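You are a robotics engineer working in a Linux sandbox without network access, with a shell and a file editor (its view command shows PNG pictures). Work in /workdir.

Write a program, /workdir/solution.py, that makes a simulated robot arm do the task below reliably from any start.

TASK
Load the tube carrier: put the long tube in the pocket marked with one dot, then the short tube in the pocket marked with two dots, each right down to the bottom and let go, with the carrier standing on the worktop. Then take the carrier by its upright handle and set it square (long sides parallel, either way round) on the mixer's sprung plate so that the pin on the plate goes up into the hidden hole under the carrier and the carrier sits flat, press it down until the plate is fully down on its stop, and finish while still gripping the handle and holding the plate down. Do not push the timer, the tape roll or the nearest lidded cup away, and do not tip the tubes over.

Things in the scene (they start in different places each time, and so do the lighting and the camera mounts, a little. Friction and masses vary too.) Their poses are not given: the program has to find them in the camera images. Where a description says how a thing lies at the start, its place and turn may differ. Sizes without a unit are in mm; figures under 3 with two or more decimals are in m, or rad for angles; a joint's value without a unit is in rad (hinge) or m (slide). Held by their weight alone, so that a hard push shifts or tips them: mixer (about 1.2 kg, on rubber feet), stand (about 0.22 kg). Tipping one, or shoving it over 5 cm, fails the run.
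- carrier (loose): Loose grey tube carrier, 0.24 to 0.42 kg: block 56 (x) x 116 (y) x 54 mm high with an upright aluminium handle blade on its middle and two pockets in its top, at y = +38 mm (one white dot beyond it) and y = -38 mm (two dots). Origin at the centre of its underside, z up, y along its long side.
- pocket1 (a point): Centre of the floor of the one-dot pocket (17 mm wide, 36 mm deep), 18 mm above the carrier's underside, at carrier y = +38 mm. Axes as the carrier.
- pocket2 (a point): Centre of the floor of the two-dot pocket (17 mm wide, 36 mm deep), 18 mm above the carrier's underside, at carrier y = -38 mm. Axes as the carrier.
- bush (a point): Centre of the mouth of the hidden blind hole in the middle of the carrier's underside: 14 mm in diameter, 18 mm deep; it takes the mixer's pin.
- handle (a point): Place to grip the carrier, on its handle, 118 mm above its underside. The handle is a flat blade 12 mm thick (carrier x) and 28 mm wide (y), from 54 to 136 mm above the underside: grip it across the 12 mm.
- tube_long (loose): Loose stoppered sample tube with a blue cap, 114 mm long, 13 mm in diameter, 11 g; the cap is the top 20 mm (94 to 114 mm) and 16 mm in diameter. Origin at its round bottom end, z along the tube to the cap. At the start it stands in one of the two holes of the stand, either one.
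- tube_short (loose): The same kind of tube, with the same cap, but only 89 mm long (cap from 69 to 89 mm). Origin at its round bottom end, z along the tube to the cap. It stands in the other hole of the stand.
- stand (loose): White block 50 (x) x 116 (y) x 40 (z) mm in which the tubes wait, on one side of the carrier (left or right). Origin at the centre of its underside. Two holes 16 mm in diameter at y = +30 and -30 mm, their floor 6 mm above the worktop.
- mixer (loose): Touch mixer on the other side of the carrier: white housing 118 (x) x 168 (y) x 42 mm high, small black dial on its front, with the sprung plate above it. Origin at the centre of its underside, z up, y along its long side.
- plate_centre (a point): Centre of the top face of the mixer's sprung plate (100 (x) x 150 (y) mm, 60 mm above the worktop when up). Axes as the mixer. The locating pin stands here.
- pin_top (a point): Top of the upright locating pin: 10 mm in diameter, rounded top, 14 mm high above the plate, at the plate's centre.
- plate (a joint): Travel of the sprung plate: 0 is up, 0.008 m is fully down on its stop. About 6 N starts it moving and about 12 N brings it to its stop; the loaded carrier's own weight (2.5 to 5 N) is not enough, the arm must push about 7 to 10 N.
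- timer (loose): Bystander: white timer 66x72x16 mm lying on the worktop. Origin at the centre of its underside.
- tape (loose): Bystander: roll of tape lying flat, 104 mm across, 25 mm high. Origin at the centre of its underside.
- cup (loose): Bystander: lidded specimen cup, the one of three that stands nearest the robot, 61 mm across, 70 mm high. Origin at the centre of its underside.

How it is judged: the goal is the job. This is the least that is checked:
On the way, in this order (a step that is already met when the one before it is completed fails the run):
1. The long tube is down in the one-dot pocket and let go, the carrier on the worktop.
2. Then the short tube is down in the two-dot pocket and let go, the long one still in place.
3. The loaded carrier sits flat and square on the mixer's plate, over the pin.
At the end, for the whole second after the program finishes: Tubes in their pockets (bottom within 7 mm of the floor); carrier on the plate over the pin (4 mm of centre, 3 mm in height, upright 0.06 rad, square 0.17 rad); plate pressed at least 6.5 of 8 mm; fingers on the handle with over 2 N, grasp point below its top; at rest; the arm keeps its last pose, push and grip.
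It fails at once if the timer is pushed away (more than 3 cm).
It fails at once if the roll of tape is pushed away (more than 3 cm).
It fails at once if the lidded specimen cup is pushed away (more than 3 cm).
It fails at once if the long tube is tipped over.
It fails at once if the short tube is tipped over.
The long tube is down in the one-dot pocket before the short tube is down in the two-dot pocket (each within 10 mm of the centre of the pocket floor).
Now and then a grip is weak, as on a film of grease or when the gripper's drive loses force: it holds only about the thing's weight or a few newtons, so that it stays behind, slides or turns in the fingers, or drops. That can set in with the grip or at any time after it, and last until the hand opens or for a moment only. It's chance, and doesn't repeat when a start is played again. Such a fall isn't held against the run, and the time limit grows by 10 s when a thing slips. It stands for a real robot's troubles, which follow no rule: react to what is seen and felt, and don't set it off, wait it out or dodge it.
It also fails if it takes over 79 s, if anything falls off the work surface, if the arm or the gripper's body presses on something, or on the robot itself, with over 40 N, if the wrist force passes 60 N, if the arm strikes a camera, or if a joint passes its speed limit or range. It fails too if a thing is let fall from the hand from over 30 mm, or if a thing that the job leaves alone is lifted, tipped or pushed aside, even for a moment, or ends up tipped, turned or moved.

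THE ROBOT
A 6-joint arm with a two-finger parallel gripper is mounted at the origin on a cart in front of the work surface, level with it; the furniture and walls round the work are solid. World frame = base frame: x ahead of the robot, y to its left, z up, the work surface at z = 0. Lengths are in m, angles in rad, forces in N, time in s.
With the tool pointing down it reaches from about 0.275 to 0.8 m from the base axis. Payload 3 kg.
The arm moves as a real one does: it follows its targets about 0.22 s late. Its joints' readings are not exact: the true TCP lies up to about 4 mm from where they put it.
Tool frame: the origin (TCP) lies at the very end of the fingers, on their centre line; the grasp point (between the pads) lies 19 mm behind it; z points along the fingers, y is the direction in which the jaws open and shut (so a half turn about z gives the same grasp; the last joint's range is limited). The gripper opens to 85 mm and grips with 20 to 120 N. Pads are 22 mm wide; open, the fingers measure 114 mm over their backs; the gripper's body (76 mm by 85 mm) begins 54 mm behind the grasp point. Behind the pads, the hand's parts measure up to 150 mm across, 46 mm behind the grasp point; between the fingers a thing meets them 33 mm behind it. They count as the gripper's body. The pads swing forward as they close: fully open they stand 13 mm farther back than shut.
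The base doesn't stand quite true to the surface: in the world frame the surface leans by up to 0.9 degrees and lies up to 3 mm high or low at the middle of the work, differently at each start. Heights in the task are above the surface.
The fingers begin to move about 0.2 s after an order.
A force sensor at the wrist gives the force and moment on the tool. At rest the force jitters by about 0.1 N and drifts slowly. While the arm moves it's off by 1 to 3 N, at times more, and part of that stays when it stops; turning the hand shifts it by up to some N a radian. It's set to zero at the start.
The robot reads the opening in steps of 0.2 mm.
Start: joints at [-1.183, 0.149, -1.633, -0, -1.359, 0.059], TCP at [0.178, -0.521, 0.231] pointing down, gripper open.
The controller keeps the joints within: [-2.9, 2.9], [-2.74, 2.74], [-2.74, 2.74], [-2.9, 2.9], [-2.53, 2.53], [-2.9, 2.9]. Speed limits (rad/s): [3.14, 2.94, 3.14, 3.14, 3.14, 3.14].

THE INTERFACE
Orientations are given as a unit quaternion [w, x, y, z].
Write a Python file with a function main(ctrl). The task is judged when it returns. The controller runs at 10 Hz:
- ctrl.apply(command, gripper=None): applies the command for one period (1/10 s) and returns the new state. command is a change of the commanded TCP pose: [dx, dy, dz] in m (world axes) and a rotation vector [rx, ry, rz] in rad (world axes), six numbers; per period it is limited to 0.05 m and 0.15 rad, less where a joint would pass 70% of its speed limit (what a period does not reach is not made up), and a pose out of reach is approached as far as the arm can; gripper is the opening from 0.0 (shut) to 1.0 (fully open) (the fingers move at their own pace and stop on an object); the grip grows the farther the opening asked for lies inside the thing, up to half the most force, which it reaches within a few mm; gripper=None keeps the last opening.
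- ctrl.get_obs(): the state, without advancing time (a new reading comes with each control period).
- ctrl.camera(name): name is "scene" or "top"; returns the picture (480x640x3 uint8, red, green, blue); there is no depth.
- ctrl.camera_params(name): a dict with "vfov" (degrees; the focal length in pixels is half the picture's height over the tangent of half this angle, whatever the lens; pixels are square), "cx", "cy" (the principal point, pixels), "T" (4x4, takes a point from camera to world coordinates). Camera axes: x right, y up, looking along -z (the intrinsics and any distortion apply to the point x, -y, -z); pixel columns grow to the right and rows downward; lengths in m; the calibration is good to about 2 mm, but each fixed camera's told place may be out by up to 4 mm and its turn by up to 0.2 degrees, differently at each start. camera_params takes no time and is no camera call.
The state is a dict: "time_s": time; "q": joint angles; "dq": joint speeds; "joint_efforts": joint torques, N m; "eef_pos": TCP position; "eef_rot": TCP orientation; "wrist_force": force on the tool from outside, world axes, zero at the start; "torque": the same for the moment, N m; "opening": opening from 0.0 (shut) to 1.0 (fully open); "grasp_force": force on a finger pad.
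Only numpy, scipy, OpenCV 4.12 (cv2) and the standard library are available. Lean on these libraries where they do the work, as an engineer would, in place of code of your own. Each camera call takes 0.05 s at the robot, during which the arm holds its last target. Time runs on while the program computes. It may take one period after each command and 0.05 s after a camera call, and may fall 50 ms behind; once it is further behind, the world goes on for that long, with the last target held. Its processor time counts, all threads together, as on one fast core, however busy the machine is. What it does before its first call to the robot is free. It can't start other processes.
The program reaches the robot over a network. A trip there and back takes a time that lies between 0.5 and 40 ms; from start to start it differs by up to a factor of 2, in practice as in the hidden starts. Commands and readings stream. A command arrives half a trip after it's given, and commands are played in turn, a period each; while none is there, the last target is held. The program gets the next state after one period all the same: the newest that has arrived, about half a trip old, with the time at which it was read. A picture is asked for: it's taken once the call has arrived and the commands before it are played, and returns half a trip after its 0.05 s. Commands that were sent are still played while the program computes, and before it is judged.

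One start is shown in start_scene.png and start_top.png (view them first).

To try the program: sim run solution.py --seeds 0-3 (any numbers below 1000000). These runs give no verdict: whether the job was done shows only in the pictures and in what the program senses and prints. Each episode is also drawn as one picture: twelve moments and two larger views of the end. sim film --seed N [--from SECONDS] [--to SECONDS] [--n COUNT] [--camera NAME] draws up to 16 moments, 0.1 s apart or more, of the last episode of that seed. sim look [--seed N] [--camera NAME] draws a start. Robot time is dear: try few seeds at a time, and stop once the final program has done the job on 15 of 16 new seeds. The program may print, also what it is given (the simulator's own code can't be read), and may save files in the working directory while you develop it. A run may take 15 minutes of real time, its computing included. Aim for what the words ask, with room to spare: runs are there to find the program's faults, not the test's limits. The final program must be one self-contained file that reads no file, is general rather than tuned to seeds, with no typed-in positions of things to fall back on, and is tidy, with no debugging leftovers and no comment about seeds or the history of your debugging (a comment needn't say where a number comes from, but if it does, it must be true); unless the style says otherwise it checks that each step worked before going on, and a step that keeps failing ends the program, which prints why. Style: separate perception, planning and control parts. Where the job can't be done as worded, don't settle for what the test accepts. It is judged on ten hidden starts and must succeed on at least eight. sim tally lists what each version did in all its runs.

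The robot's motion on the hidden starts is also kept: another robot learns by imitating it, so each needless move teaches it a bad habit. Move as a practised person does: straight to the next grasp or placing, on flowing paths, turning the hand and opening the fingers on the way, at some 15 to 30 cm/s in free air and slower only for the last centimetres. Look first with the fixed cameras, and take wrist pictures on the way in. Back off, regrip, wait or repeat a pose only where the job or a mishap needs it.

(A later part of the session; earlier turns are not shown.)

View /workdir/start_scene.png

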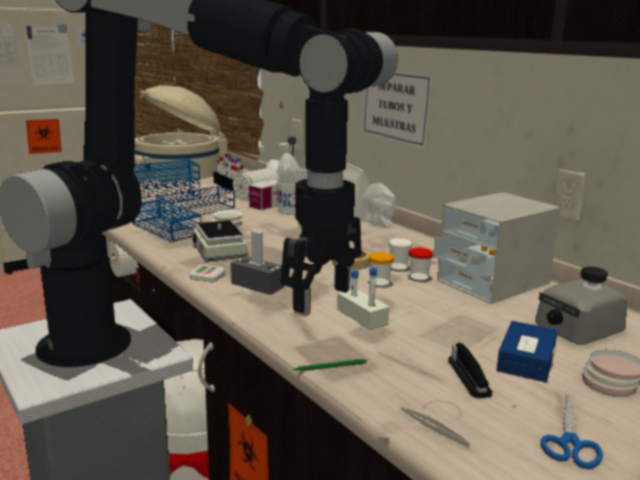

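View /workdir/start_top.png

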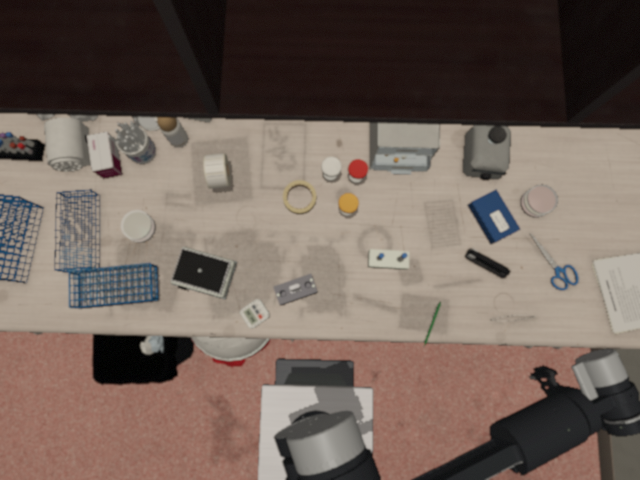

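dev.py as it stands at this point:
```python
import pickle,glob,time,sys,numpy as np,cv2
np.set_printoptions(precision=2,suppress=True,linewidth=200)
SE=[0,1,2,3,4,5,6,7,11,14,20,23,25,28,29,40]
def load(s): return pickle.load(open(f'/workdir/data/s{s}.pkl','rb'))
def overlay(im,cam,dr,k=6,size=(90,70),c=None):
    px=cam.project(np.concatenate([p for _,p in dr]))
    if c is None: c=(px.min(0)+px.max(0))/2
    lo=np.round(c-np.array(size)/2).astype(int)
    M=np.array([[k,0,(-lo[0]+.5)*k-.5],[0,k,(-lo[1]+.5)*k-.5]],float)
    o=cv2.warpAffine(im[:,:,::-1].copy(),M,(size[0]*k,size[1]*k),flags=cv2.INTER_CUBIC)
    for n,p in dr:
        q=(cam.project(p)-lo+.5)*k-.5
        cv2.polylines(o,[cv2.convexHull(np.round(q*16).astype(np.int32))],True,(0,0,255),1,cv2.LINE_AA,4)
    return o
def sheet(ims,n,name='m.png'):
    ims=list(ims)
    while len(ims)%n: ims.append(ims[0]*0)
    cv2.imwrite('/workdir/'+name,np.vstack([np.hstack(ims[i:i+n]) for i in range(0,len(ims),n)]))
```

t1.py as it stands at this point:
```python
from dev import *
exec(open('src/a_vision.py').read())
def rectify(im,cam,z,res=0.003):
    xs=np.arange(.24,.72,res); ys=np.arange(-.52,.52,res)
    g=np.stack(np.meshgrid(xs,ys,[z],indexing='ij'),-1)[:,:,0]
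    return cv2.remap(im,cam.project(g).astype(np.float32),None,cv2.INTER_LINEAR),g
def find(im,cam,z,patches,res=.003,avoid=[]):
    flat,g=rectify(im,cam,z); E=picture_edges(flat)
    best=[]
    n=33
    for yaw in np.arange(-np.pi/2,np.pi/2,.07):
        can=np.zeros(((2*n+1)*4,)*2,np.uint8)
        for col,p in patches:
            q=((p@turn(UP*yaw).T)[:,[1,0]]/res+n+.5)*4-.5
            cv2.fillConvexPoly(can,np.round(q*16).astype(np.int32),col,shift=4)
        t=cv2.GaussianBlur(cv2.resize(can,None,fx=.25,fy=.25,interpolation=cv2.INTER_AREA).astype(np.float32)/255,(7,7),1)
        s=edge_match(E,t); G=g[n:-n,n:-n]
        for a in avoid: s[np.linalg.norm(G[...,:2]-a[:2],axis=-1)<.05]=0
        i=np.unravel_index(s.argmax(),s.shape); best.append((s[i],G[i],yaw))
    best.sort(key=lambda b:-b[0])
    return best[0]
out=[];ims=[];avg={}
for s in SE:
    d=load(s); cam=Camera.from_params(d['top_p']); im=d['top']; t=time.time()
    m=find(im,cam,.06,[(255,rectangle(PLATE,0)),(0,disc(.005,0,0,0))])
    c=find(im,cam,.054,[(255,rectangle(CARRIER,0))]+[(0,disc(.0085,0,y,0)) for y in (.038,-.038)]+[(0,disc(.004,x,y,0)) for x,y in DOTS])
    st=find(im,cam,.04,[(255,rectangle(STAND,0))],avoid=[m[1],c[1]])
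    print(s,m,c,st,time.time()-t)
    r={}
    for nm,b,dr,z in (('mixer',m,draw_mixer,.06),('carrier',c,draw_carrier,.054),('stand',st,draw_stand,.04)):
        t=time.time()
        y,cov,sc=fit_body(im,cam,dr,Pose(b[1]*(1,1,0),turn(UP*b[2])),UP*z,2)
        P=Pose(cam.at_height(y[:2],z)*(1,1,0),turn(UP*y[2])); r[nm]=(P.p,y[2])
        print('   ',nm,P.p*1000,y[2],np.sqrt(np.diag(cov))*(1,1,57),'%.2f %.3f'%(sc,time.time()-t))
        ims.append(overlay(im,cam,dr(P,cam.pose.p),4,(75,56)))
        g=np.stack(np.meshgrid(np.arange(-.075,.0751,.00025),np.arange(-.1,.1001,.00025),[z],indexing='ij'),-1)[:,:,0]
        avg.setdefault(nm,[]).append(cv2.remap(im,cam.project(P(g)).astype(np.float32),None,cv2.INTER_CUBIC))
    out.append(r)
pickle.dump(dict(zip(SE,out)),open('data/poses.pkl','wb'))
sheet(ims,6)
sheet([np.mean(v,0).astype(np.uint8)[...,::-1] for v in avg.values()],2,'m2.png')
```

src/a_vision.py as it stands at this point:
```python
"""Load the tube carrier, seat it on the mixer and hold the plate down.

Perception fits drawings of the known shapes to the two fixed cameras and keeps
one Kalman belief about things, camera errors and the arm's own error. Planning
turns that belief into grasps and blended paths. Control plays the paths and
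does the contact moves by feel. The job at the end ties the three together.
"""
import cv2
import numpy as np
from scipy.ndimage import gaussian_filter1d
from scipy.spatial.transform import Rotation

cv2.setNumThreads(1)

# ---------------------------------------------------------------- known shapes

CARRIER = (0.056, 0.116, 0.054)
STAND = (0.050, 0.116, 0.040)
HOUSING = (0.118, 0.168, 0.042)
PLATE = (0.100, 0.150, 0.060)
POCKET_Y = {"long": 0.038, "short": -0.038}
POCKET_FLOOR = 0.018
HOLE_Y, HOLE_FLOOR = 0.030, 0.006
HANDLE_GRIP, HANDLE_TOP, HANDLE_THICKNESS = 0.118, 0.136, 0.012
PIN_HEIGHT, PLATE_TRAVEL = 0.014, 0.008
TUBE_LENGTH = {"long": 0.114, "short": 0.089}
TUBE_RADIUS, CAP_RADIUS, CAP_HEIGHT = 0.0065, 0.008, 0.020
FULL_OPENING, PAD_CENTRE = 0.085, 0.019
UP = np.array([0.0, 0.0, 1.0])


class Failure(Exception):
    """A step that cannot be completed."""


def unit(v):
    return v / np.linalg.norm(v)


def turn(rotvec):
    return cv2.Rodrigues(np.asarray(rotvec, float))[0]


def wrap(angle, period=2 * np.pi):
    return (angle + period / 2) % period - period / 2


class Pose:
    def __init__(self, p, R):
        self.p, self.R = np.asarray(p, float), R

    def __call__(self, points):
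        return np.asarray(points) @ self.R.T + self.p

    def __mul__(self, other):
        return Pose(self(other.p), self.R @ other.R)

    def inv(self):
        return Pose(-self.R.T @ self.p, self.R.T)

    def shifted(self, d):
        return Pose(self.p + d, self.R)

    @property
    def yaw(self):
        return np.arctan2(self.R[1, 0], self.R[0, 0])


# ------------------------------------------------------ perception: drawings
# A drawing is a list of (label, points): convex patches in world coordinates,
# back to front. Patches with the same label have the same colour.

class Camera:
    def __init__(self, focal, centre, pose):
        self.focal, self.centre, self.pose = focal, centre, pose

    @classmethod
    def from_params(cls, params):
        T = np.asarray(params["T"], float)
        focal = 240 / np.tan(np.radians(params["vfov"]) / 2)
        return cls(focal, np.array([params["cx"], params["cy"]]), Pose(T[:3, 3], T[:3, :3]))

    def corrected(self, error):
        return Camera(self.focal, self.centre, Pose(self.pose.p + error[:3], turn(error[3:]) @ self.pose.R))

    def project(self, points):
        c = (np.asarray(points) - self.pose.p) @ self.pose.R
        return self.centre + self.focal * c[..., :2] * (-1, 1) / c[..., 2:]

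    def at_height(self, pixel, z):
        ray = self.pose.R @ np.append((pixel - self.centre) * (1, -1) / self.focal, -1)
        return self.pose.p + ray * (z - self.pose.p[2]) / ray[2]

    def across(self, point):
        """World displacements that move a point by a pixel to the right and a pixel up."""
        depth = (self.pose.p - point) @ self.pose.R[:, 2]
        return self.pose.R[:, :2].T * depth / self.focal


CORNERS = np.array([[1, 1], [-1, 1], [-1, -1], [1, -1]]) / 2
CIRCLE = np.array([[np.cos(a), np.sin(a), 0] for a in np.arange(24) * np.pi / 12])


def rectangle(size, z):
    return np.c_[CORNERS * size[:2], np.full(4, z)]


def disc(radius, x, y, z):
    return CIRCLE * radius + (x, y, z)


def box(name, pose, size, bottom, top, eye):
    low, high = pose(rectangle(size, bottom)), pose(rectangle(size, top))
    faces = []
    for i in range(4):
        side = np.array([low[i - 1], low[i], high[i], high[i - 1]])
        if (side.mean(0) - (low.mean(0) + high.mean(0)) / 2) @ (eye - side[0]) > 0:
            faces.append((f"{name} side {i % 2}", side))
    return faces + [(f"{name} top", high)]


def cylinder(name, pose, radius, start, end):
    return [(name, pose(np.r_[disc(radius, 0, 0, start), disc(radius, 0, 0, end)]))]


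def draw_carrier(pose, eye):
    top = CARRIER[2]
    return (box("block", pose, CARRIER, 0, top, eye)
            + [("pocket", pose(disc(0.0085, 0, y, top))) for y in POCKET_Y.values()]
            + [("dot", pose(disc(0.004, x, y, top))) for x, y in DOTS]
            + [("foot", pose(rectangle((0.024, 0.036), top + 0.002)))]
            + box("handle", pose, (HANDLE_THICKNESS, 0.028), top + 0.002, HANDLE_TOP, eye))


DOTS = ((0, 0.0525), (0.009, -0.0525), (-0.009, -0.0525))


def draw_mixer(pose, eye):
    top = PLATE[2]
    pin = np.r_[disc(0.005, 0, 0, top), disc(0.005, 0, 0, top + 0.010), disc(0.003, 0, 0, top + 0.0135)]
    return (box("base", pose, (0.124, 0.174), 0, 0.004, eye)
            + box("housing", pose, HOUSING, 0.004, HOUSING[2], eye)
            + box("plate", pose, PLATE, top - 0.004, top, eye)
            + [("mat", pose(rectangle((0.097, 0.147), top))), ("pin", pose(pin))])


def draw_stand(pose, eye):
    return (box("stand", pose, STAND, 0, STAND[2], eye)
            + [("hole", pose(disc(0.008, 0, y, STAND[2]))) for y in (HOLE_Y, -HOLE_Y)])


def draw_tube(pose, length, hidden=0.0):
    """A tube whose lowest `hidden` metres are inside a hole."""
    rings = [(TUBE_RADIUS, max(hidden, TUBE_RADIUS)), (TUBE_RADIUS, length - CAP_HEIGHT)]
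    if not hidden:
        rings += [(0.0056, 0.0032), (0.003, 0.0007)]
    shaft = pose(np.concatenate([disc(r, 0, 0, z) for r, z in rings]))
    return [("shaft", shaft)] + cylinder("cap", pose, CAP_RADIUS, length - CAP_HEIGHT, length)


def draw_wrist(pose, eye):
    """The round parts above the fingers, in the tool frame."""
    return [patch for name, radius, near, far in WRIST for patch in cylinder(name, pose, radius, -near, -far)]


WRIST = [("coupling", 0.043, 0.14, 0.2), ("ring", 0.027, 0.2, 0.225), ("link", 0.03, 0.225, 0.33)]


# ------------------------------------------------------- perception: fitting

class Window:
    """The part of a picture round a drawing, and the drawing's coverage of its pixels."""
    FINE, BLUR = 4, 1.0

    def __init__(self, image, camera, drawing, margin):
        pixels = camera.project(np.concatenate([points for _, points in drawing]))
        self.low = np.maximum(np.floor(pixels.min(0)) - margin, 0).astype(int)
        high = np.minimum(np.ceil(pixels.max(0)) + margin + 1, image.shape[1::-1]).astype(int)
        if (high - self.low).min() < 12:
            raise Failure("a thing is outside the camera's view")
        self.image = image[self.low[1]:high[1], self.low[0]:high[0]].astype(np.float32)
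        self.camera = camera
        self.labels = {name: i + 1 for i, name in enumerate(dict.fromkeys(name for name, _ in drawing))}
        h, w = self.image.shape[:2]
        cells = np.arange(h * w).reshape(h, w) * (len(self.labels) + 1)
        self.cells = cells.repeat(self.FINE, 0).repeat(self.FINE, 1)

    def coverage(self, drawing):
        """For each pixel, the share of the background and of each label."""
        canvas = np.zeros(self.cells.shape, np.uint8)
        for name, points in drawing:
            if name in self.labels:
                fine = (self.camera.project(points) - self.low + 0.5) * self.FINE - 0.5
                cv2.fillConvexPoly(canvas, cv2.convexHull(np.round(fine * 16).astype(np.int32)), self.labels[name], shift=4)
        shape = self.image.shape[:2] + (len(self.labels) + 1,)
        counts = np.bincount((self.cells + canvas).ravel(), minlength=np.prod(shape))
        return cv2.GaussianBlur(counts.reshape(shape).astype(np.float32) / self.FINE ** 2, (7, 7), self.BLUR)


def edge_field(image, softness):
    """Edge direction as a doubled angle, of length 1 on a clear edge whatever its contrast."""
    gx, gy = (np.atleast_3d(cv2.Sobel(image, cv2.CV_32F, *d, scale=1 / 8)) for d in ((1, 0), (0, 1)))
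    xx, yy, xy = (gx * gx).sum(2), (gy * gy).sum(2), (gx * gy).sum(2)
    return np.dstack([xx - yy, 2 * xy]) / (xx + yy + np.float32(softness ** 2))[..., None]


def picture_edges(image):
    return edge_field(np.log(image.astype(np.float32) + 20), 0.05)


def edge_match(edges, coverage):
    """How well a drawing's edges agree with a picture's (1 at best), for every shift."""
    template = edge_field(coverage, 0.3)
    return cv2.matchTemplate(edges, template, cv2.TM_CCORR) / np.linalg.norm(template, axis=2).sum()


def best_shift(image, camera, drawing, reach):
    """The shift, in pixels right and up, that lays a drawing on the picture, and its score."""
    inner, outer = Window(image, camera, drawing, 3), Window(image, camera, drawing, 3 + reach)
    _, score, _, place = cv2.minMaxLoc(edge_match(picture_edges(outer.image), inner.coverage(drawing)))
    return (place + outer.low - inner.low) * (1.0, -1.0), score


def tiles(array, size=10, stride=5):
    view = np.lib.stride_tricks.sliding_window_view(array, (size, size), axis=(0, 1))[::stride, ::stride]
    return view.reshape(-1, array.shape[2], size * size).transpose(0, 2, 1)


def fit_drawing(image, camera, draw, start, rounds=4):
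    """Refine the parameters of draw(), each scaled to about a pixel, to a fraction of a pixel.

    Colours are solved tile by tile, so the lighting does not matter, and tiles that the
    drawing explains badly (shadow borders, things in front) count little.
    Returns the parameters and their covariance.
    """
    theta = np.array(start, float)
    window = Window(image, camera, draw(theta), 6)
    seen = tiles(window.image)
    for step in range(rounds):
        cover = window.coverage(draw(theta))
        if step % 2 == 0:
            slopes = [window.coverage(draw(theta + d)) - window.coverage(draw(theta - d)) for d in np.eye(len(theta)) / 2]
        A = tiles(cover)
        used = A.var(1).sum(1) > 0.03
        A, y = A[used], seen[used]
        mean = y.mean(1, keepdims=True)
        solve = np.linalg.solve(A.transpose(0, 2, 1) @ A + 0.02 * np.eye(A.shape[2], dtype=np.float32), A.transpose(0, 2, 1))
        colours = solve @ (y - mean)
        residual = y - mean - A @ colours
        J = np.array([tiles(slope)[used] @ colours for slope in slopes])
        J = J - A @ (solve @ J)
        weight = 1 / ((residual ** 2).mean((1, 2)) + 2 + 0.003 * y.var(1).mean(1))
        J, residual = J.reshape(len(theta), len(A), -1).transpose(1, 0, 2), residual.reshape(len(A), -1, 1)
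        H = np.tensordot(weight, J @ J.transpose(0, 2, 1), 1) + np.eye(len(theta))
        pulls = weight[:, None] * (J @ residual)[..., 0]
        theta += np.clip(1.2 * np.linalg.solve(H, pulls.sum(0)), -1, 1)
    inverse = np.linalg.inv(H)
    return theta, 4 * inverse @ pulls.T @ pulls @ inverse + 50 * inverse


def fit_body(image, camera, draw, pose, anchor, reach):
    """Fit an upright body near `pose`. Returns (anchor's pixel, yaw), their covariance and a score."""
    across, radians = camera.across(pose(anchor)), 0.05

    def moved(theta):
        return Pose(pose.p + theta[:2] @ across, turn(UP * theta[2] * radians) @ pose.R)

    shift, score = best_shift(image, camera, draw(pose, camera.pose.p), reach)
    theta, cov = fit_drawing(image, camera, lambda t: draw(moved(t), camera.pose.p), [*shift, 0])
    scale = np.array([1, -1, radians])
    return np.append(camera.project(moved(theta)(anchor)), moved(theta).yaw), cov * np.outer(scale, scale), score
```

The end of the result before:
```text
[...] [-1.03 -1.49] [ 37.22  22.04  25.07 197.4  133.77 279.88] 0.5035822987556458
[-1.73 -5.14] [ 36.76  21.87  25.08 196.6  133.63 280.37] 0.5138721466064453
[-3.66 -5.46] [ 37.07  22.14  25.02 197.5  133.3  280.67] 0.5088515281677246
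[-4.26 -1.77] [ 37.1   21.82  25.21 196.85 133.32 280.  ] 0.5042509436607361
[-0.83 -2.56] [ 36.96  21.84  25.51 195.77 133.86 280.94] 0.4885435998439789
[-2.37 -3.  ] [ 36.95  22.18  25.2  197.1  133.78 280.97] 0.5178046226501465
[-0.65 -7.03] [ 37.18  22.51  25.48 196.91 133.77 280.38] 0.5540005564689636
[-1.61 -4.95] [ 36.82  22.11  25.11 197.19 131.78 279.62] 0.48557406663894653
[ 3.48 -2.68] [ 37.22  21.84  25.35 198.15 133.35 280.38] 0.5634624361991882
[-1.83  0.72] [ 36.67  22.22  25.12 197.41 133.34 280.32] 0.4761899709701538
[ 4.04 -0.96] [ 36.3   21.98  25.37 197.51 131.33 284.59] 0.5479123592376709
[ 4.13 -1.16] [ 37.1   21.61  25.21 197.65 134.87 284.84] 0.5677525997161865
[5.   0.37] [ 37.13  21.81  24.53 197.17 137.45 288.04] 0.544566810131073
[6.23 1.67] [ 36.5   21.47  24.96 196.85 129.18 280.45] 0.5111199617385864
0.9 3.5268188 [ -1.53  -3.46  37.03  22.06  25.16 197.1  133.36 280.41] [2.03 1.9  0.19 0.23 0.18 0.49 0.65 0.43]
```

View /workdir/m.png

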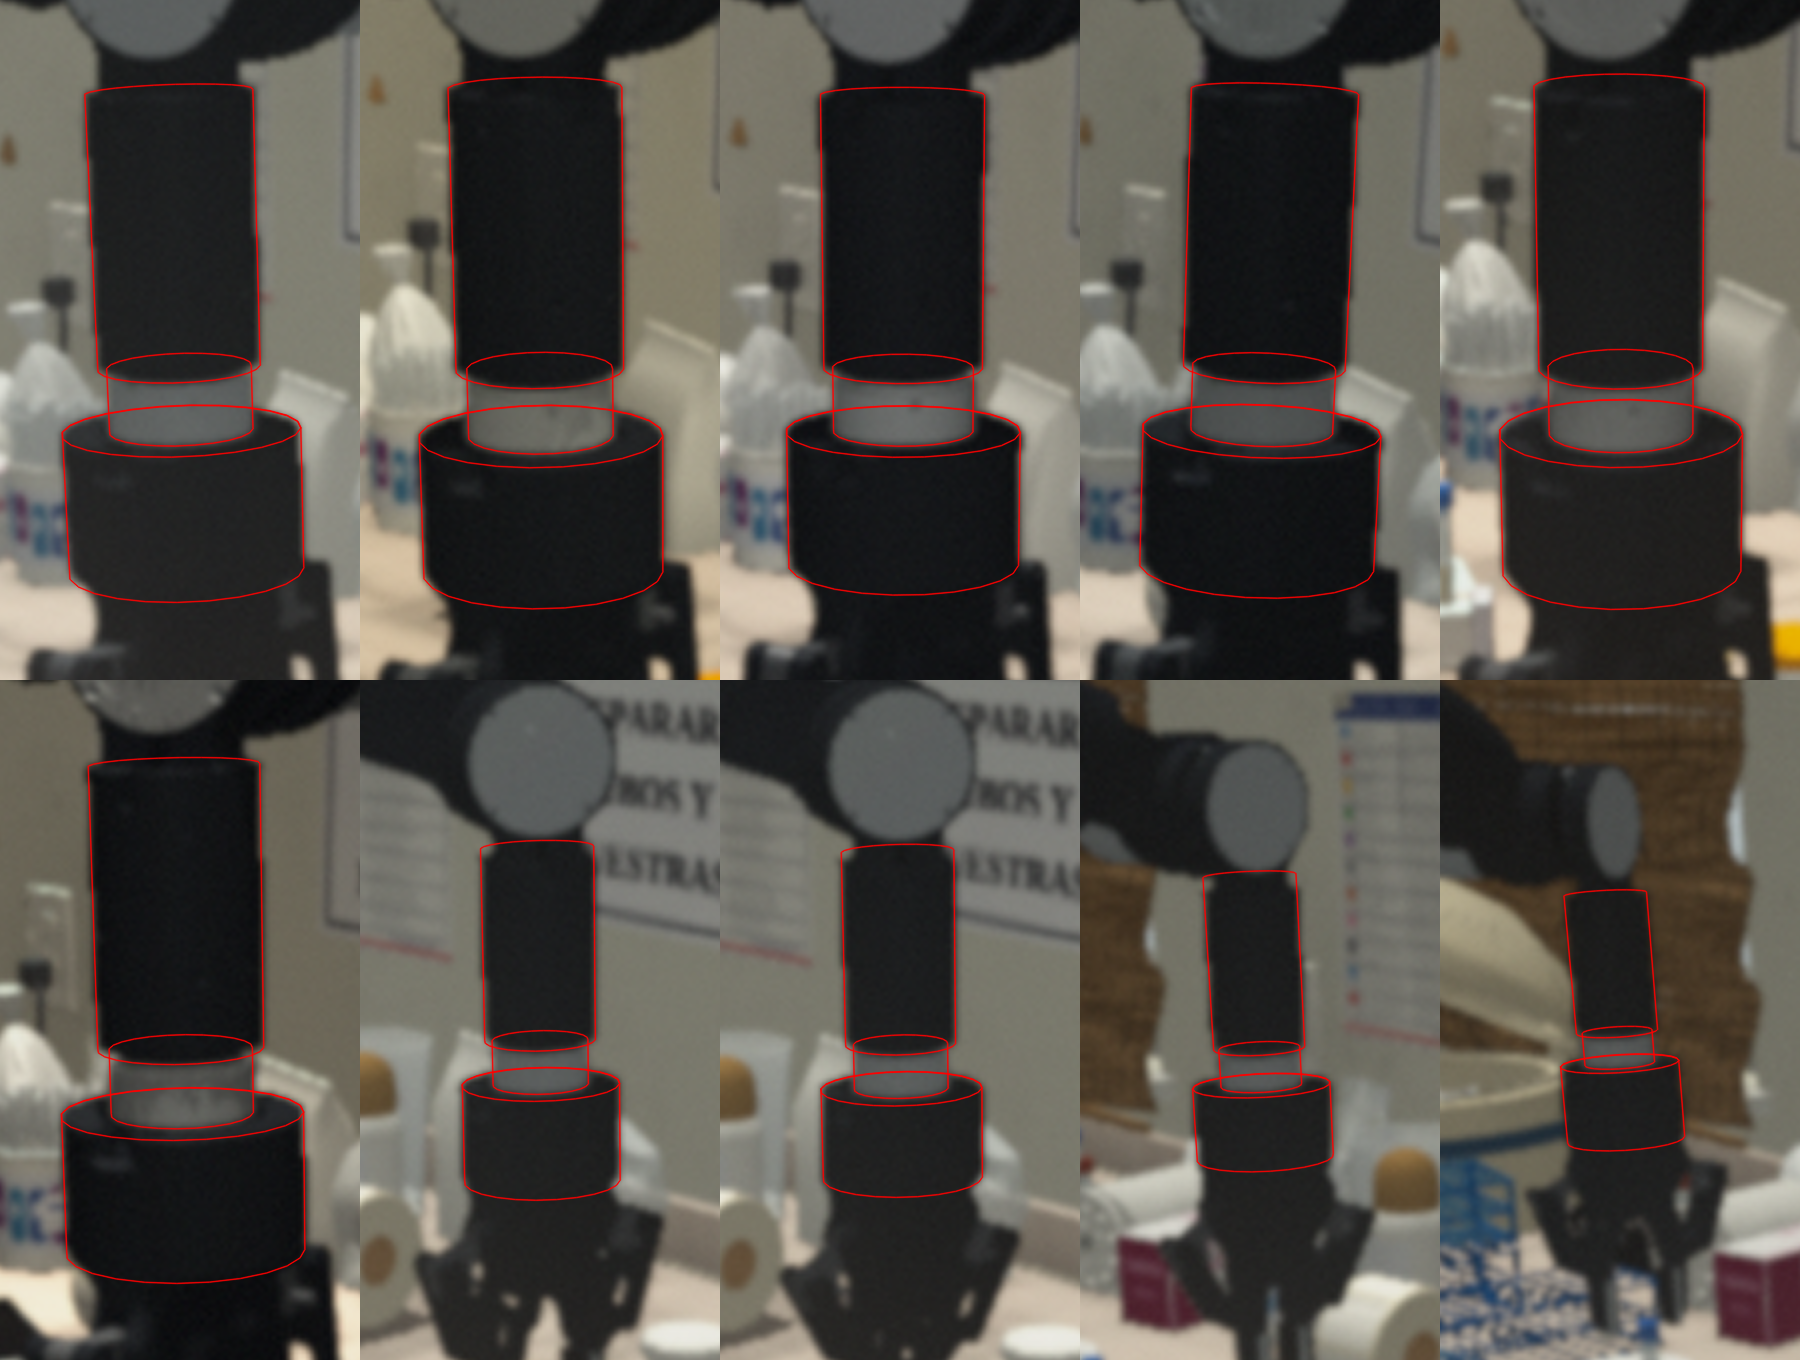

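```bash
cd /workdir; python3 - <<'E'
s=open('src/a_vision.py').read()
s=s[:s.index('def draw_carrier')]
s=s.replace('HOUSING = (0.118, 0.168, 0.042)\nPLATE = (0.100, 0.150, 0.060)\n','HOUSING = (0.118, 0.168, 0.042)\nPLATE = (0.100, 0.150, 0.060)\nPLATE_MAT = (0.090, 0.140)\nDOTS = ((0, 0.052), (0.009, -0.052), (-0.009, -0.052))\n')
s=s.replace('UP = np.array','''# The round parts of the wrist: name, radius, and from where to where behind the TCP.
WRIST = (("coupling", 0.037, 0.130, 0.1735), ("ring", 0.022, 0.1735, 0.1936), ("link", 0.0252, 0.1936, 0.277))
UP = np.array''')
s+='''def draw_carrier(pose, eye):
    top = CARRIER[2]
    return (box("block", pose, CARRIER, 0, top, eye)
            + [("pocket", pose(disc(0.0085, 0, y, top))) for y in POCKET_Y.values()]
            + [("dot", pose(disc(0.004, x, y, top))) for x, y in DOTS]
            + [("foot", pose(rectangle((0.022, 0.034), top + 0.002)))]
            + box("handle", pose, HANDLE, top + 0.002, HANDLE[2], eye))


def draw_mixer(pose, eye):
    top = PLATE[2]
    pin = np.r_[disc(0.005, 0, 0, top), disc(0.005, 0, 0, top + 0.010), disc(0.003, 0, 0, top + 0.0135)]
    return [("plate", pose(np.r_[rectangle(PLATE, top - 0.004), rectangle(PLATE, top)])),
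            ("mat", pose(rectangle(PLATE_MAT, top))), ("pin", pose(pin))]


def draw_stand(pose, eye):
    return (box("stand", pose, STAND, 0, STAND[2], eye)
            + [("hole", pose(disc(0.008, 0, y, STAND[2]))) for y in (HOLE_Y, -HOLE_Y)])


def draw_tube(pose, length, sunk=0.0):
    """A tube whose lowest `sunk` metres are inside a hole."""
    rings = [(TUBE_RADIUS, max(sunk, TUBE_RADIUS)), (TUBE_RADIUS, length - CAP_HEIGHT)]
    if not sunk:
        rings += [(0.0056, 0.0032), (0.003, 0.0007)]
    shaft = pose(np.concatenate([disc(r, 0, 0, z) for r, z in rings]))
    return [("shaft", shaft)] + cylinder("cap", pose, CAP_RADIUS, length - CAP_HEIGHT, length)


def draw_wrist(tool, eye):
    return [patch for name, radius, near, far in WRIST for patch in cylinder(name, tool, radius, -near, -far)]


def draw_hand(tool, gap):
    """A generous outline of the hand and wrist, for what they hide."""
    fingers, knuckles = (0.026, gap + 0.032), (0.042, gap / 2 + 0.112)
    return ([("hand", tool(np.r_[rectangle(fingers, 0.002), rectangle(fingers, -0.045)])),
             ("hand", tool(np.r_[rectangle((0.042, gap + 0.060), -0.038), rectangle(knuckles, -0.075), rectangle(knuckles, -0.115)]))]
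            + cylinder("hand", tool, 0.043, -0.07, -0.40))


BODIES = {"carrier": (draw_carrier, CARRIER), "mixer": (draw_mixer, PLATE), "stand": (draw_stand, STAND)}


# ------------------------------------------------------- perception: fitting

class Picture:
    """An image with its camera, the pixels that may be used, and what lay behind the hand."""

    def __init__(self, image, camera, hidden=(), backdrop=None):
        self.image, self.camera, self.backdrop = image, camera, backdrop
        self.usable = ~silhouette(image, camera, hidden)
        if backdrop is not None:
            self.usable &= backdrop[..., 0] >= 0


def silhouette(image, camera, drawing):
    mask = np.zeros(image.shape[:2], np.uint8)
    for _, points in drawing:
        cv2.fillConvexPoly(mask, cv2.convexHull(np.round(camera.project(points)).astype(np.int32)), 1)
    return cv2.dilate(mask, np.ones((5, 5), np.uint8)) > 0


class Window:
    """The part of a picture round a drawing, and the drawing's coverage of its pixels."""
    FINE, BLUR = 4, 0.95

    def __init__(self, picture, drawing, margin):
        self.camera = picture.camera
        pixels = self.camera.project(np.concatenate([points for _, points in drawing]))
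        self.low = np.maximum(np.floor(pixels.min(0)) - margin, 0).astype(int)
        high = np.minimum(np.ceil(pixels.max(0)) + margin + 1, picture.image.shape[1::-1]).astype(int)
        part = np.s_[self.low[1]:max(high[1], 0), self.low[0]:max(high[0], 0)]
        self.image = picture.image[part].astype(np.float32)
        self.usable = picture.usable[part].astype(np.float32)[..., None]
        self.backdrop = 0 * self.image if picture.backdrop is None else picture.backdrop[part].astype(np.float32)
        self.labels = {name: i + 1 for i, name in enumerate(dict.fromkeys(name for name, _ in drawing))}
        h, w = self.image.shape[:2]
        cells = np.arange(h * w).reshape(h, w) * (len(self.labels) + 1)
        self.cells = cells.repeat(self.FINE, 0).repeat(self.FINE, 1)

    def coverage(self, drawing):
        """For each pixel, the share of the background and of each label."""
        canvas = np.zeros(self.cells.shape, np.uint8)
        for name, points in drawing:
            if name in self.labels:
                fine = (self.camera.project(points) - self.low + 0.5) * self.FINE - 0.5
                cv2.fillConvexPoly(canvas, cv2.convexHull(np.round(fine * 16).astype(np.int32)), self.labels[name], shift=4)
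        shape = self.image.shape[:2] + (len(self.labels) + 1,)
        counts = np.bincount((self.cells + canvas).ravel(), minlength=np.prod(shape))
        return cv2.GaussianBlur(counts.reshape(shape).astype(np.float32) / self.FINE ** 2, (7, 7), self.BLUR)


def edge_field(image, softness):
    """Edge direction as a doubled angle, of length 1 on a clear edge whatever its contrast."""
    gx, gy = (np.atleast_3d(cv2.Sobel(image, cv2.CV_32F, *d, scale=1 / 8)) for d in ((1, 0), (0, 1)))
    xx, yy, xy = (gx * gx).sum(2), (gy * gy).sum(2), (gx * gy).sum(2)
    return np.dstack([xx - yy, 2 * xy]) / (xx + yy + np.float32(softness ** 2))[..., None]


def picture_edges(image, backdrop=0.0):
    return edge_field(np.log((image.astype(np.float32) + 20) / (np.maximum(backdrop, 0) + 20), dtype=np.float32), 0.05)


def best_shift(picture, drawing, reach):
    """The shift, in pixels right and up, that lays a drawing's edges on the picture's.

    Also returns the agreement (1 at best), which is 0 if too little of the drawing is in view.
    """
    inner, outer = Window(picture, drawing, 3), Window(picture, drawing, 3 + reach)
    if min(inner.image.shape[:2]) < 8:
        return np.zeros(2), 0.0
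    template = edge_field(inner.coverage(drawing), 0.3)
    strength = np.linalg.norm(template, axis=2)
    visible = (strength * inner.usable[..., 0]).sum()
    if visible < 0.45 * strength.sum():
        return np.zeros(2), 0.0
    edges = picture_edges(outer.image, outer.backdrop) * outer.usable
    _, score, _, place = cv2.minMaxLoc(cv2.matchTemplate(edges, template * inner.usable, cv2.TM_CCORR))
    return (place + outer.low - inner.low) * (1.0, -1.0), score / visible


def tiles(array, size=10, stride=5):
    view = np.lib.stride_tricks.sliding_window_view(array, (size, size), axis=(0, 1))[::stride, ::stride]
    return view.reshape(-1, array.shape[2], size * size).transpose(0, 2, 1)


def fit_drawing(picture, draw, start, rounds=4):
    """Refine the parameters of draw(), each scaled to about a pixel, to a fraction of a pixel.

    Colours are solved tile by tile, so the lighting does not matter, and tiles that the
    drawing explains badly (shadow borders, clutter) count little.
    Returns the parameters and their covariance.
    """
    theta = np.array(start, float)
    window = Window(picture, draw(theta), 6)
    usable, seen, behind = tiles(window.usable), tiles(window.image), tiles(window.backdrop)
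    for step in range(rounds):
        if step % 2 == 0:
            slopes = [tiles(window.coverage(draw(theta + d)) - window.coverage(draw(theta - d)))
                      for d in np.eye(len(theta)) / 2]
        cover = tiles(window.coverage(draw(theta)))
        used = (cover.var(1).sum(1) > 0.03) & (usable.mean((1, 2)) > 0.5)
        if not used.any():
            return theta, 100 * np.eye(len(theta))
        mask, A = usable[used], cover[used] * usable[used]
        y = (seen[used] - A[..., :1] * behind[used]) * mask
        ridge = 0.002 * np.eye(A.shape[2], dtype=np.float32)
        solve = np.linalg.solve(A.transpose(0, 2, 1) @ A + ridge, A.transpose(0, 2, 1))
        colours = solve @ y
        residual = y - A @ colours
        J = np.array([slope[used] @ colours + slope[used][..., :1] * behind[used] for slope in slopes]) * mask
        J = J - A @ (solve @ J)
        weight = 1 / ((residual ** 2).mean((1, 2)) + 2 + 0.003 * seen[used].var(1).mean(1))
        J, residual = J.reshape(len(theta), len(A), -1).transpose(1, 0, 2), residual.reshape(len(A), -1, 1)
        H = np.tensordot(weight, J @ J.transpose(0, 2, 1), 1) + np.eye(len(theta))
        pulls = weight[:, None] * (J @ residual)[..., 0]
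        theta += np.clip(1.2 * np.linalg.solve(H, pulls.sum(0)), -1, 1)
    inverse = np.linalg.inv(H)
    return theta, 4 * inverse @ pulls.T @ pulls @ inverse + 50 * inverse


def fit_pose(picture, draw, pose, anchor, axes, reach):
    """Fit a shape near `pose`: slide it across the view and turn it about `axes` through `anchor`.

    Each axis is a rotation vector that moves the shape's outline by about a pixel. Returns a
    function giving the misfit of any pose, the misfit's covariance, and the edge agreement.
    """
    camera, pivot = picture.camera, pose(anchor)
    across, axes = camera.across(pivot), np.reshape(axes, (-1, 3))

    def moved(theta):
        R = turn(theta[2:] @ axes)
        return Pose(pivot + theta[:2] @ across + R @ (pose.p - pivot), R @ pose.R)

    shift, score = best_shift(picture, draw(pose), reach)
    if score < 0.15:
        return None, None, score
    theta, cov = fit_drawing(picture, lambda t: draw(moved(t)), [*shift] + [0] * len(axes))
    found = moved(theta)
    pixel = camera.project(found(anchor))

    def misfit(other, other_camera):
        twist = cv2.Rodrigues(other.R @ found.R.T)[0].ravel()
        return np.r_[(other_camera.project(other(anchor)) - pixel) * (1, -1), axes @ twist / (axes ** 2).sum(1)]

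    return misfit, cov + 0.15 ** 2 * np.eye(len(theta)), score


# ----------------------------------------------------- perception: detection

class Overhead:
    """The top picture resampled on a level grid over the part of the worktop within reach."""
    CELL, HALF = 0.003, 30

    def __init__(self, image, camera, height):
        axes = np.arange(0.24, 0.78, self.CELL), np.arange(-0.56, 0.56, self.CELL), [height]
        self.grid = np.stack(np.meshgrid(*axes, indexing="ij"), -1)[:, :, 0]
        self.image = cv2.remap(image, camera.project(self.grid).astype(np.float32), None, cv2.INTER_LINEAR)

    def search(self, patches, allowed, yaws):
        """The best (score, position, yaw) of a flat pattern for each yaw, best first."""
        rows, columns = np.nonzero(allowed)
        if not len(rows):
            return []
        n = self.HALF
        part = np.s_[rows.min():rows.max() + 1 + 2 * n, columns.min():columns.max() + 1 + 2 * n]
        inner = np.s_[rows.min():rows.max() + 1, columns.min():columns.max() + 1]
        edges = picture_edges(cv2.copyMakeBorder(self.image, n, n, n, n, cv2.BORDER_REPLICATE)[part])
        found = []
        for yaw in yaws:
            canvas = np.zeros((2 * n + 1,) * 2, np.uint8)
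            for shade, points in patches:
                corners = (points @ turn(UP * yaw).T)[:, 1::-1] / self.CELL + n
                cv2.fillConvexPoly(canvas, np.round(corners * 16).astype(np.int32), shade, cv2.LINE_AA, 4)
            template = edge_field(cv2.GaussianBlur(canvas.astype(np.float32) / 255, (5, 5), 0.9), 0.3)
            scores = cv2.matchTemplate(edges, template, cv2.TM_CCORR) * allowed[inner]
            best = np.unravel_index(scores.argmax(), scores.shape)
            found.append((scores[best] / np.linalg.norm(template, axis=2).sum(), self.grid[inner][best], yaw))
        return sorted(found, key=lambda f: -f[0])

    def near(self, point, radius):
        return np.linalg.norm(self.grid[..., :2] - point[:2], axis=2) < radius


ALL_YAWS = np.arange(-np.pi / 2, np.pi / 2, np.pi / 36)


def blueness(image):
    red, green, blue = np.moveaxis(np.log(image.astype(np.float32) + 20), 2, 0)
    return blue - 0.75 * red - 0.25 * green


def find_caps(image, camera):
    """Pixels of small round blue spots over the worktop, strongest first."""
    blue = blueness(image)
    ring = cv2.circle(np.zeros((13, 13), np.uint8), (6, 6), 6, 1)
    spot = cv2.GaussianBlur(blue, (0, 0), 1) - cv2.dilate(cv2.GaussianBlur(blue, (0, 0), 1), ring)
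    caps = []
    for row, column in np.argwhere((spot > 0.15) & (spot == cv2.dilate(spot, np.ones((7, 7), np.uint8)))):
        x, y, _ = camera.at_height(np.array([column, row]), 0.05)
        if 0.28 < x < 0.78 and abs(y) < 0.6 and min(row, column) > 4:
            patch = blue[row - 4:row + 5, column - 4:column + 5]
            m = cv2.moments(np.maximum(patch - (patch.max() - 0.6 * spot[row, column]), 0))
            caps.append((spot[row, column], np.array([column - 4 + m["m10"] / m["m00"], row - 4 + m["m01"] / m["m00"]])))
    return [pixel for _, pixel in sorted(caps, key=lambda c: -c[0])]


def upright(position, yaw, z=0.0):
    return Pose([*position[:2], z], turn(UP * yaw))


def find_mixer(image, camera):
    view = Overhead(image, camera, PLATE[2])
    grey = np.log(view.image.mean(2, dtype=np.float32) + 20)
    darkest = cv2.dilate(cv2.medianBlur(grey, 5), np.ones((3, 3), np.uint8))
    pin_on_black = cv2.GaussianBlur(grey, (0, 0), 1) - cv2.dilate(darkest, cv2.circle(np.zeros((23, 23), np.uint8), (11, 11), 10, 1, 2))
    pin = view.grid[np.unravel_index(pin_on_black.argmax(), grey.shape)]
    pattern = [(255, rectangle(PLATE_MAT, 0)), (0, disc(0.005, 0, 0, 0))]
    score, position, yaw = view.search(pattern, view.near(pin, 0.012), ALL_YAWS)[0]
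    if score < 0.35:
        raise Failure("the mixer is not to be seen")
    return upright(position, yaw)


def find_stand(image, camera):
    """The stand's pose and the pixels of the caps over its +y and -y holes."""
    view, found = Overhead(image, camera, STAND[2]), []
    for pair in combinations(find_caps(image, camera)[:6], 2):
        pair = sorted(pair, key=lambda pixel: -camera.at_height(pixel, 0.105)[1])
        a, b = (camera.at_height(pixel, 0.105) for pixel in pair)
        if abs(np.linalg.norm(a - b) - 2 * HOLE_Y) < 0.022:
            yaws = np.arctan2(b[0] - a[0], a[1] - b[1]) + np.linspace(-0.3, 0.3, 9)
            found += [(*f, pair) for f in view.search([(255, rectangle(STAND, 0))], view.near((a + b) / 2, 0.014), yaws)]
    if not found:
        raise Failure("the stand with its two tubes is not to be seen")
    _, position, yaw, caps = max(found, key=lambda f: f[0])
    return upright(position, yaw), caps


def find_carrier(image, camera, floor, keep_out):
    """The pose of the carrier standing at height `floor`, and how well it matches.

    `keep_out` lists (point, radius) of the places where it can't be.
    """
    view = Overhead(image, camera, floor + CARRIER[2])
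    allowed = (np.abs(view.grid[..., 1]) < 0.42) & (np.abs(view.grid[..., 0] - 0.51) < 0.19)
    for point, radius in keep_out:
        allowed &= ~view.near(point, radius)
    pattern = [(255, rectangle(CARRIER, 0))] + [(0, disc(0.0085, 0, y, 0)) for y in POCKET_Y.values()]
    picture, found = Picture(image, camera), []
    for _, position, yaw in view.search(pattern, allowed, ALL_YAWS)[:6]:
        for pose in upright(position, yaw, floor), upright(position, yaw + np.pi, floor):
            shift, score = best_shift(picture, draw_carrier(pose, camera.pose.p), 2)
            found.append((score, pose.shifted(np.append((shift @ camera.across(position))[:2], 0))))
    score, pose = max(found, key=lambda f: f[0])
    return pose, score


def dots_agree(image, camera, pose):
    """Positive if the one dot lies at the carrier's +y end, negative if it lies at the other."""
    spots = np.array([[(x * side, y * side, CARRIER[2]) for x, y in DOTS] for side in (1, -1)])
    grey = cv2.remap(np.log(image.mean(2, dtype=np.float32) + 20), camera.project(pose(spots)).astype(np.float32), None, cv2.INTER_LINEAR)
    return (grey[0] - grey[1]) @ (1, 1, 1) + (grey[0, 0] - grey[1, 0])
'''
s=s.replace('HANDLE_GRIP, HANDLE_TOP, HANDLE_THICKNESS = 0.118, 0.136, 0.012','HANDLE, HANDLE_GRIP = (0.012, 0.028, 0.136), 0.118')
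s=s.replace('import cv2\n','from collections import deque\nfrom itertools import combinations\n\nimport cv2\n')
open('src/a_vision.py','w').write(s)
E
cat > t1.py <<'E'
from dev import *
exec(open('src/a_vision.py').read())
ims=[]
data=[(s,load(s)['top'],Camera.from_params(load(s)['top_p'])) for s in SE]
cams=[c for _,_,c in data]
mean=Camera(cams[0].focal,cams[0].centre,Pose(np.mean([c.pose.p for c in cams],0),Rotation.from_matrix([c.pose.R for c in cams]).mean().as_matrix()))
if len(sys.argv)>1: data=[(int(f[10:-4]),cv2.imread(f)[...,::-1].copy(),mean) for f in sorted(glob.glob('looks/top_*'))]
for s,im,cam in data:
  try:
    t=time.time(); m=find_mixer(im,cam); t1=time.time(); st,caps=find_stand(im,cam); t2=time.time()
    c,sc=find_carrier(im,cam,0,[(m.p,.08),(st.p,.045)]); t3=time.time()
    pic=Picture(im,cam)
    mis,cov,s2=fit_pose(pic,lambda p:draw_stand(p,cam.pose.p),st,UP*.04,[UP*.05],2)
    r=mis(st,cam); st=Pose(st.p-np.append((r[:2]@cam.across(st(UP*.04)))[:2],0),turn(-UP*r[2]*.05)@st.R)
    lean=[[ (st.inv()(cam.at_height(px,L+.006-.004))[:2]-(0,y))*1000 for L in (.114,.089)] for px,y in zip(caps,(.03,-.03))]
    print(s,'%.2f %.2f %.2f'%(t1-t,t2-t1,t3-t2),'carrier %.2f dots %.2f yaw %.2f'%(sc,dots_agree(im,cam,c),c.yaw),len(find_caps(im,cam)),'A',lean[0][0],lean[1][1],'B',lean[0][1],lean[1][0])
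    ims+=[overlay(im,cam,f(p,cam.pose.p),2,(75,56)) for f,p in ((draw_mixer,m),(draw_carrier,c),(draw_stand,st))]
  except Failure as e: print(s,e)
sheet(ims,12)
E
OMP_NUM_THREADS=1 python3 t1.py;OMP_NUM_THREADS=1 python3 t1.py x | cut -c1-62
```

View /workdir/m.png

```text
0 0.04 0.02 0.13 carrier 0.59 dots 1.06 yaw -0.35 2 A [ 0.18 -0.59] [-0.16 -1.31] B [3.17 6.69] [-3.09 -7.28]
1 0.03 0.01 0.13 carrier 0.64 dots 0.83 yaw -0.00 2 A [0.68 4.41] [ 3.63 -8.13] B [ 2.17 -1.17] [ 2.11 -1.25]
2 0.03 0.02 0.13 carrier 0.68 dots 1.40 yaw -0.00 2 A [-2.95 -7.97] [1.57 3.31] B [-0.59 -1.7 ] [-0.83 -1.91]
3 0.03 0.01 0.13 carrier 0.41 dots 0.41 yaw 0.44 2 A [-1.95  2.76] [-1.47  3.24] B [-0.9  -1.31] [-2.51  8.37]
4 0.03 0.01 0.13 carrier 0.53 dots 0.45 yaw -0.61 2 A [-1.58 -6.91] [2.95 5.74] B [ 0.53 -0.32] [0.78 0.19]
5 0.03 0.01 0.13 carrier 0.52 dots 0.38 yaw 0.26 2 A [-1.31 -1.76] [-1.11 -0.96] B [ 4.31 -6.12] [-6.62  4.44]
6 0.03 0.01 0.13 carrier 0.49 dots 0.45 yaw 0.26 2 A [-1.12 -8.5 ] [4.34 4.72] B [ 1.41 -1.33] [ 1.75 -1.43]
7 0.03 0.01 0.13 carrier 0.65 dots 0.71 yaw 0.35 2 A [-2.22 -0.26] [-1.55  0.38] B [-0.08 -2.89] [-3.66  4.11]
11 0.03 0.01 0.13 carrier 0.70 dots 1.15 yaw 0.44 2 A [-0.49 -8.89] [0.57 5.37] B [-0.31 -1.58] [ 0.37 -0.9 ]
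14 0.03 0.01 0.13 carrier 0.60 dots 1.01 yaw 0.09 2 A [-0.87  1.21] [-0.11  1.1 ] B [ 2.25 -6.57] [-3.18  9.9 ]
20 0.03 0.02 0.13 carrier 0.53 dots 1.01 yaw -0.52 3 A [-0.01  1.69] [-0.18  1.4 ] B [ 3.77 -3.37] [-3.88  7.52]
23 0.03 0.01 0.13 carrier 0.47 dots 0.98 yaw 0.26 2 A [-1.71 -7.14] [1.78 3.1 ] B [-0.07 -1.71] [ 0.1  -1.29]
25 0.03 0.01 0.13 carrier 0.56 dots 0.72 yaw -0.52 2 A [ 0.93 -0.41] [ 0.51 -0.86] B [1.67 4.39] [-0.21 -4.42]
28 0.03 0.01 0.13 carrier 0.58 dots 0.60 yaw 0.17 2 A [ 0.19 -0.17] [ 0.24 -1.2 ] B [3.76 8.69] [-3.26 -8.71]
29 0.03 0.01 0.13 carrier 0.62 dots 0.92 yaw -0.26 2 A [-1.48 -5.02] [0.97 1.55] B [-0.2  -1.65] [-0.33 -0.73]
40 0.03 0.01 0.13 carrier 0.49 dots 0.55 yaw -0.17 2 A [-4.94  3.65] [ 3.35 -1.37] B [-1.03  1.47] [-0.64  2.02]
10 0.03 0.01 0.13 carrier 0.53 dots 0.67 yaw -0.35 2 A [-1.67 
11 0.03 0.01 0.13 carrier 0.67 dots 1.00 yaw 0.44 2 A [ 1.27 -
12 0.03 0.01 0.13 carrier 0.63 dots 0.76 yaw -0.09 2 A [-0.76 
13 0.03 0.01 0.13 carrier 0.49 dots 0.65 yaw 0.44 2 A [-2.08  
14 0.03 0.01 0.13 carrier 0.62 dots 1.12 yaw 0.09 2 A [1.95 0.
15 0.03 0.01 0.13 carrier 0.46 dots 0.37 yaw -0.00 2 A [-0.75 
16 0.03 0.01 0.13 carrier 0.63 dots 0.50 yaw 0.09 2 A [0.86 0.
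17 0.03 0.01 0.13 carrier 0.49 dots 0.67 yaw -0.17 2 A [-0.14 
18 0.03 0.01 0.13 carrier 0.51 dots 0.77 yaw 0.17 2 A [-8.04  
19 0.03 0.01 0.13 carrier 0.57 dots 0.71 yaw 0.17 2 A [-4.08  
2 0.03 0.01 0.13 carrier 0.65 dots 1.40 yaw -0.00 2 A [-3.42 -
20 0.03 0.01 0.13 carrier 0.55 dots 1.28 yaw -0.52 3 A [-0.86 
21 0.03 0.01 0.13 carrier 0.59 dots 0.88 yaw -0.00 2 A [-0.19 
22 0.03 0.01 0.13 carrier 0.60 dots 0.59 yaw -0.35 2 A [-4.85 
23 0.03 0.01 0.13 carrier 0.47 dots 0.96 yaw 0.26 2 A [-1.19 -
24 0.03 0.01 0.13 carrier 0.56 dots 0.12 yaw -0.09 3 A [-1.05 
25 0.03 0.01 0.13 carrier 0.58 dots 0.80 yaw -0.52 2 A [ 0.14 
26 0.03 0.01 0.12 carrier 0.55 dots 0.51 yaw 0.17 2 A [-5.15 -
27 0.03 0.01 0.13 carrier 0.54 dots 0.57 yaw 0.79 2 A [-0.95 -
28 0.03 0.01 0.13 carrier 0.54 dots 0.40 yaw 0.17 2 A [2.13 0.
29 0.03 0.01 0.14 carrier 0.63 dots 0.96 yaw -0.26 2 A [-1.09 
3 0.03 0.01 0.13 carrier 0.40 dots 0.46 yaw 0.52 2 A [-1.61  4
30 0.03 0.01 0.13 carrier 0.63 dots 0.65 yaw 0.26 2 A [-0.59 -
31 0.03 0.01 0.13 carrier 0.55 dots 0.48 yaw -0.44 2 A [-3.59 
32 0.03 0.01 0.13 carrier 0.65 dots 0.57 yaw -0.61 2 A [-0.78 
33 0.03 0.01 0.13 carrier 0.67 dots 0.64 yaw 0.09 3 A [0.   3.
34 0.03 0.01 0.13 carrier 0.51 dots 0.39 yaw -0.09 2 A [-1.67 
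35 0.03 0.01 0.13 carrier 0.51 dots 0.64 yaw 0.44 2 A [-0.7   
36 0.03 0.01 0.13 carrier 0.54 dots 0.53 yaw -0.00 2 A [ 2.22 
37 0.03 0.01 0.13 carrier 0.50 dots 0.80 yaw -0.00 2 A [-0.45 
38 0.03 0.01 0.13 carrier 0.55 dots 0.79 yaw -0.17 2 A [0.89 1
39 0.03 0.01 0.13 carrier 0.64 dots 0.75 yaw 0.44 2 A [-6.39  
4 0.03 0.01 0.13 carrier 0.55 dots 0.49 yaw -0.52 2 A [-1.81 -
40 0.03 0.01 0.13 carrier 0.48 dots 0.56 yaw -0.26 2 A [-4.12 
41 0.03 0.01 0.13 carrier 0.60 dots 0.65 yaw 0.61 2 A [-4.72 -
5 0.03 0.01 0.13 carrier 0.53 dots 0.51 yaw 0.26 2 A [-1.16 -0
6 0.03 0.01 0.13 carrier 0.51 dots 0.44 yaw 0.26 2 A [-2.9  -8
7 0.03 0.01 0.13 carrier 0.66 dots 0.79 yaw 0.35 2 A [-2.49 -0
8 0.03 0.01 0.13 carrier 0.47 dots 0.36 yaw 0.26 2 A [-0.19 -0
9 0.03 0.01 0.13 carrier 0.56 dots 0.32 yaw -0.09 3 A [0.53 5.
```

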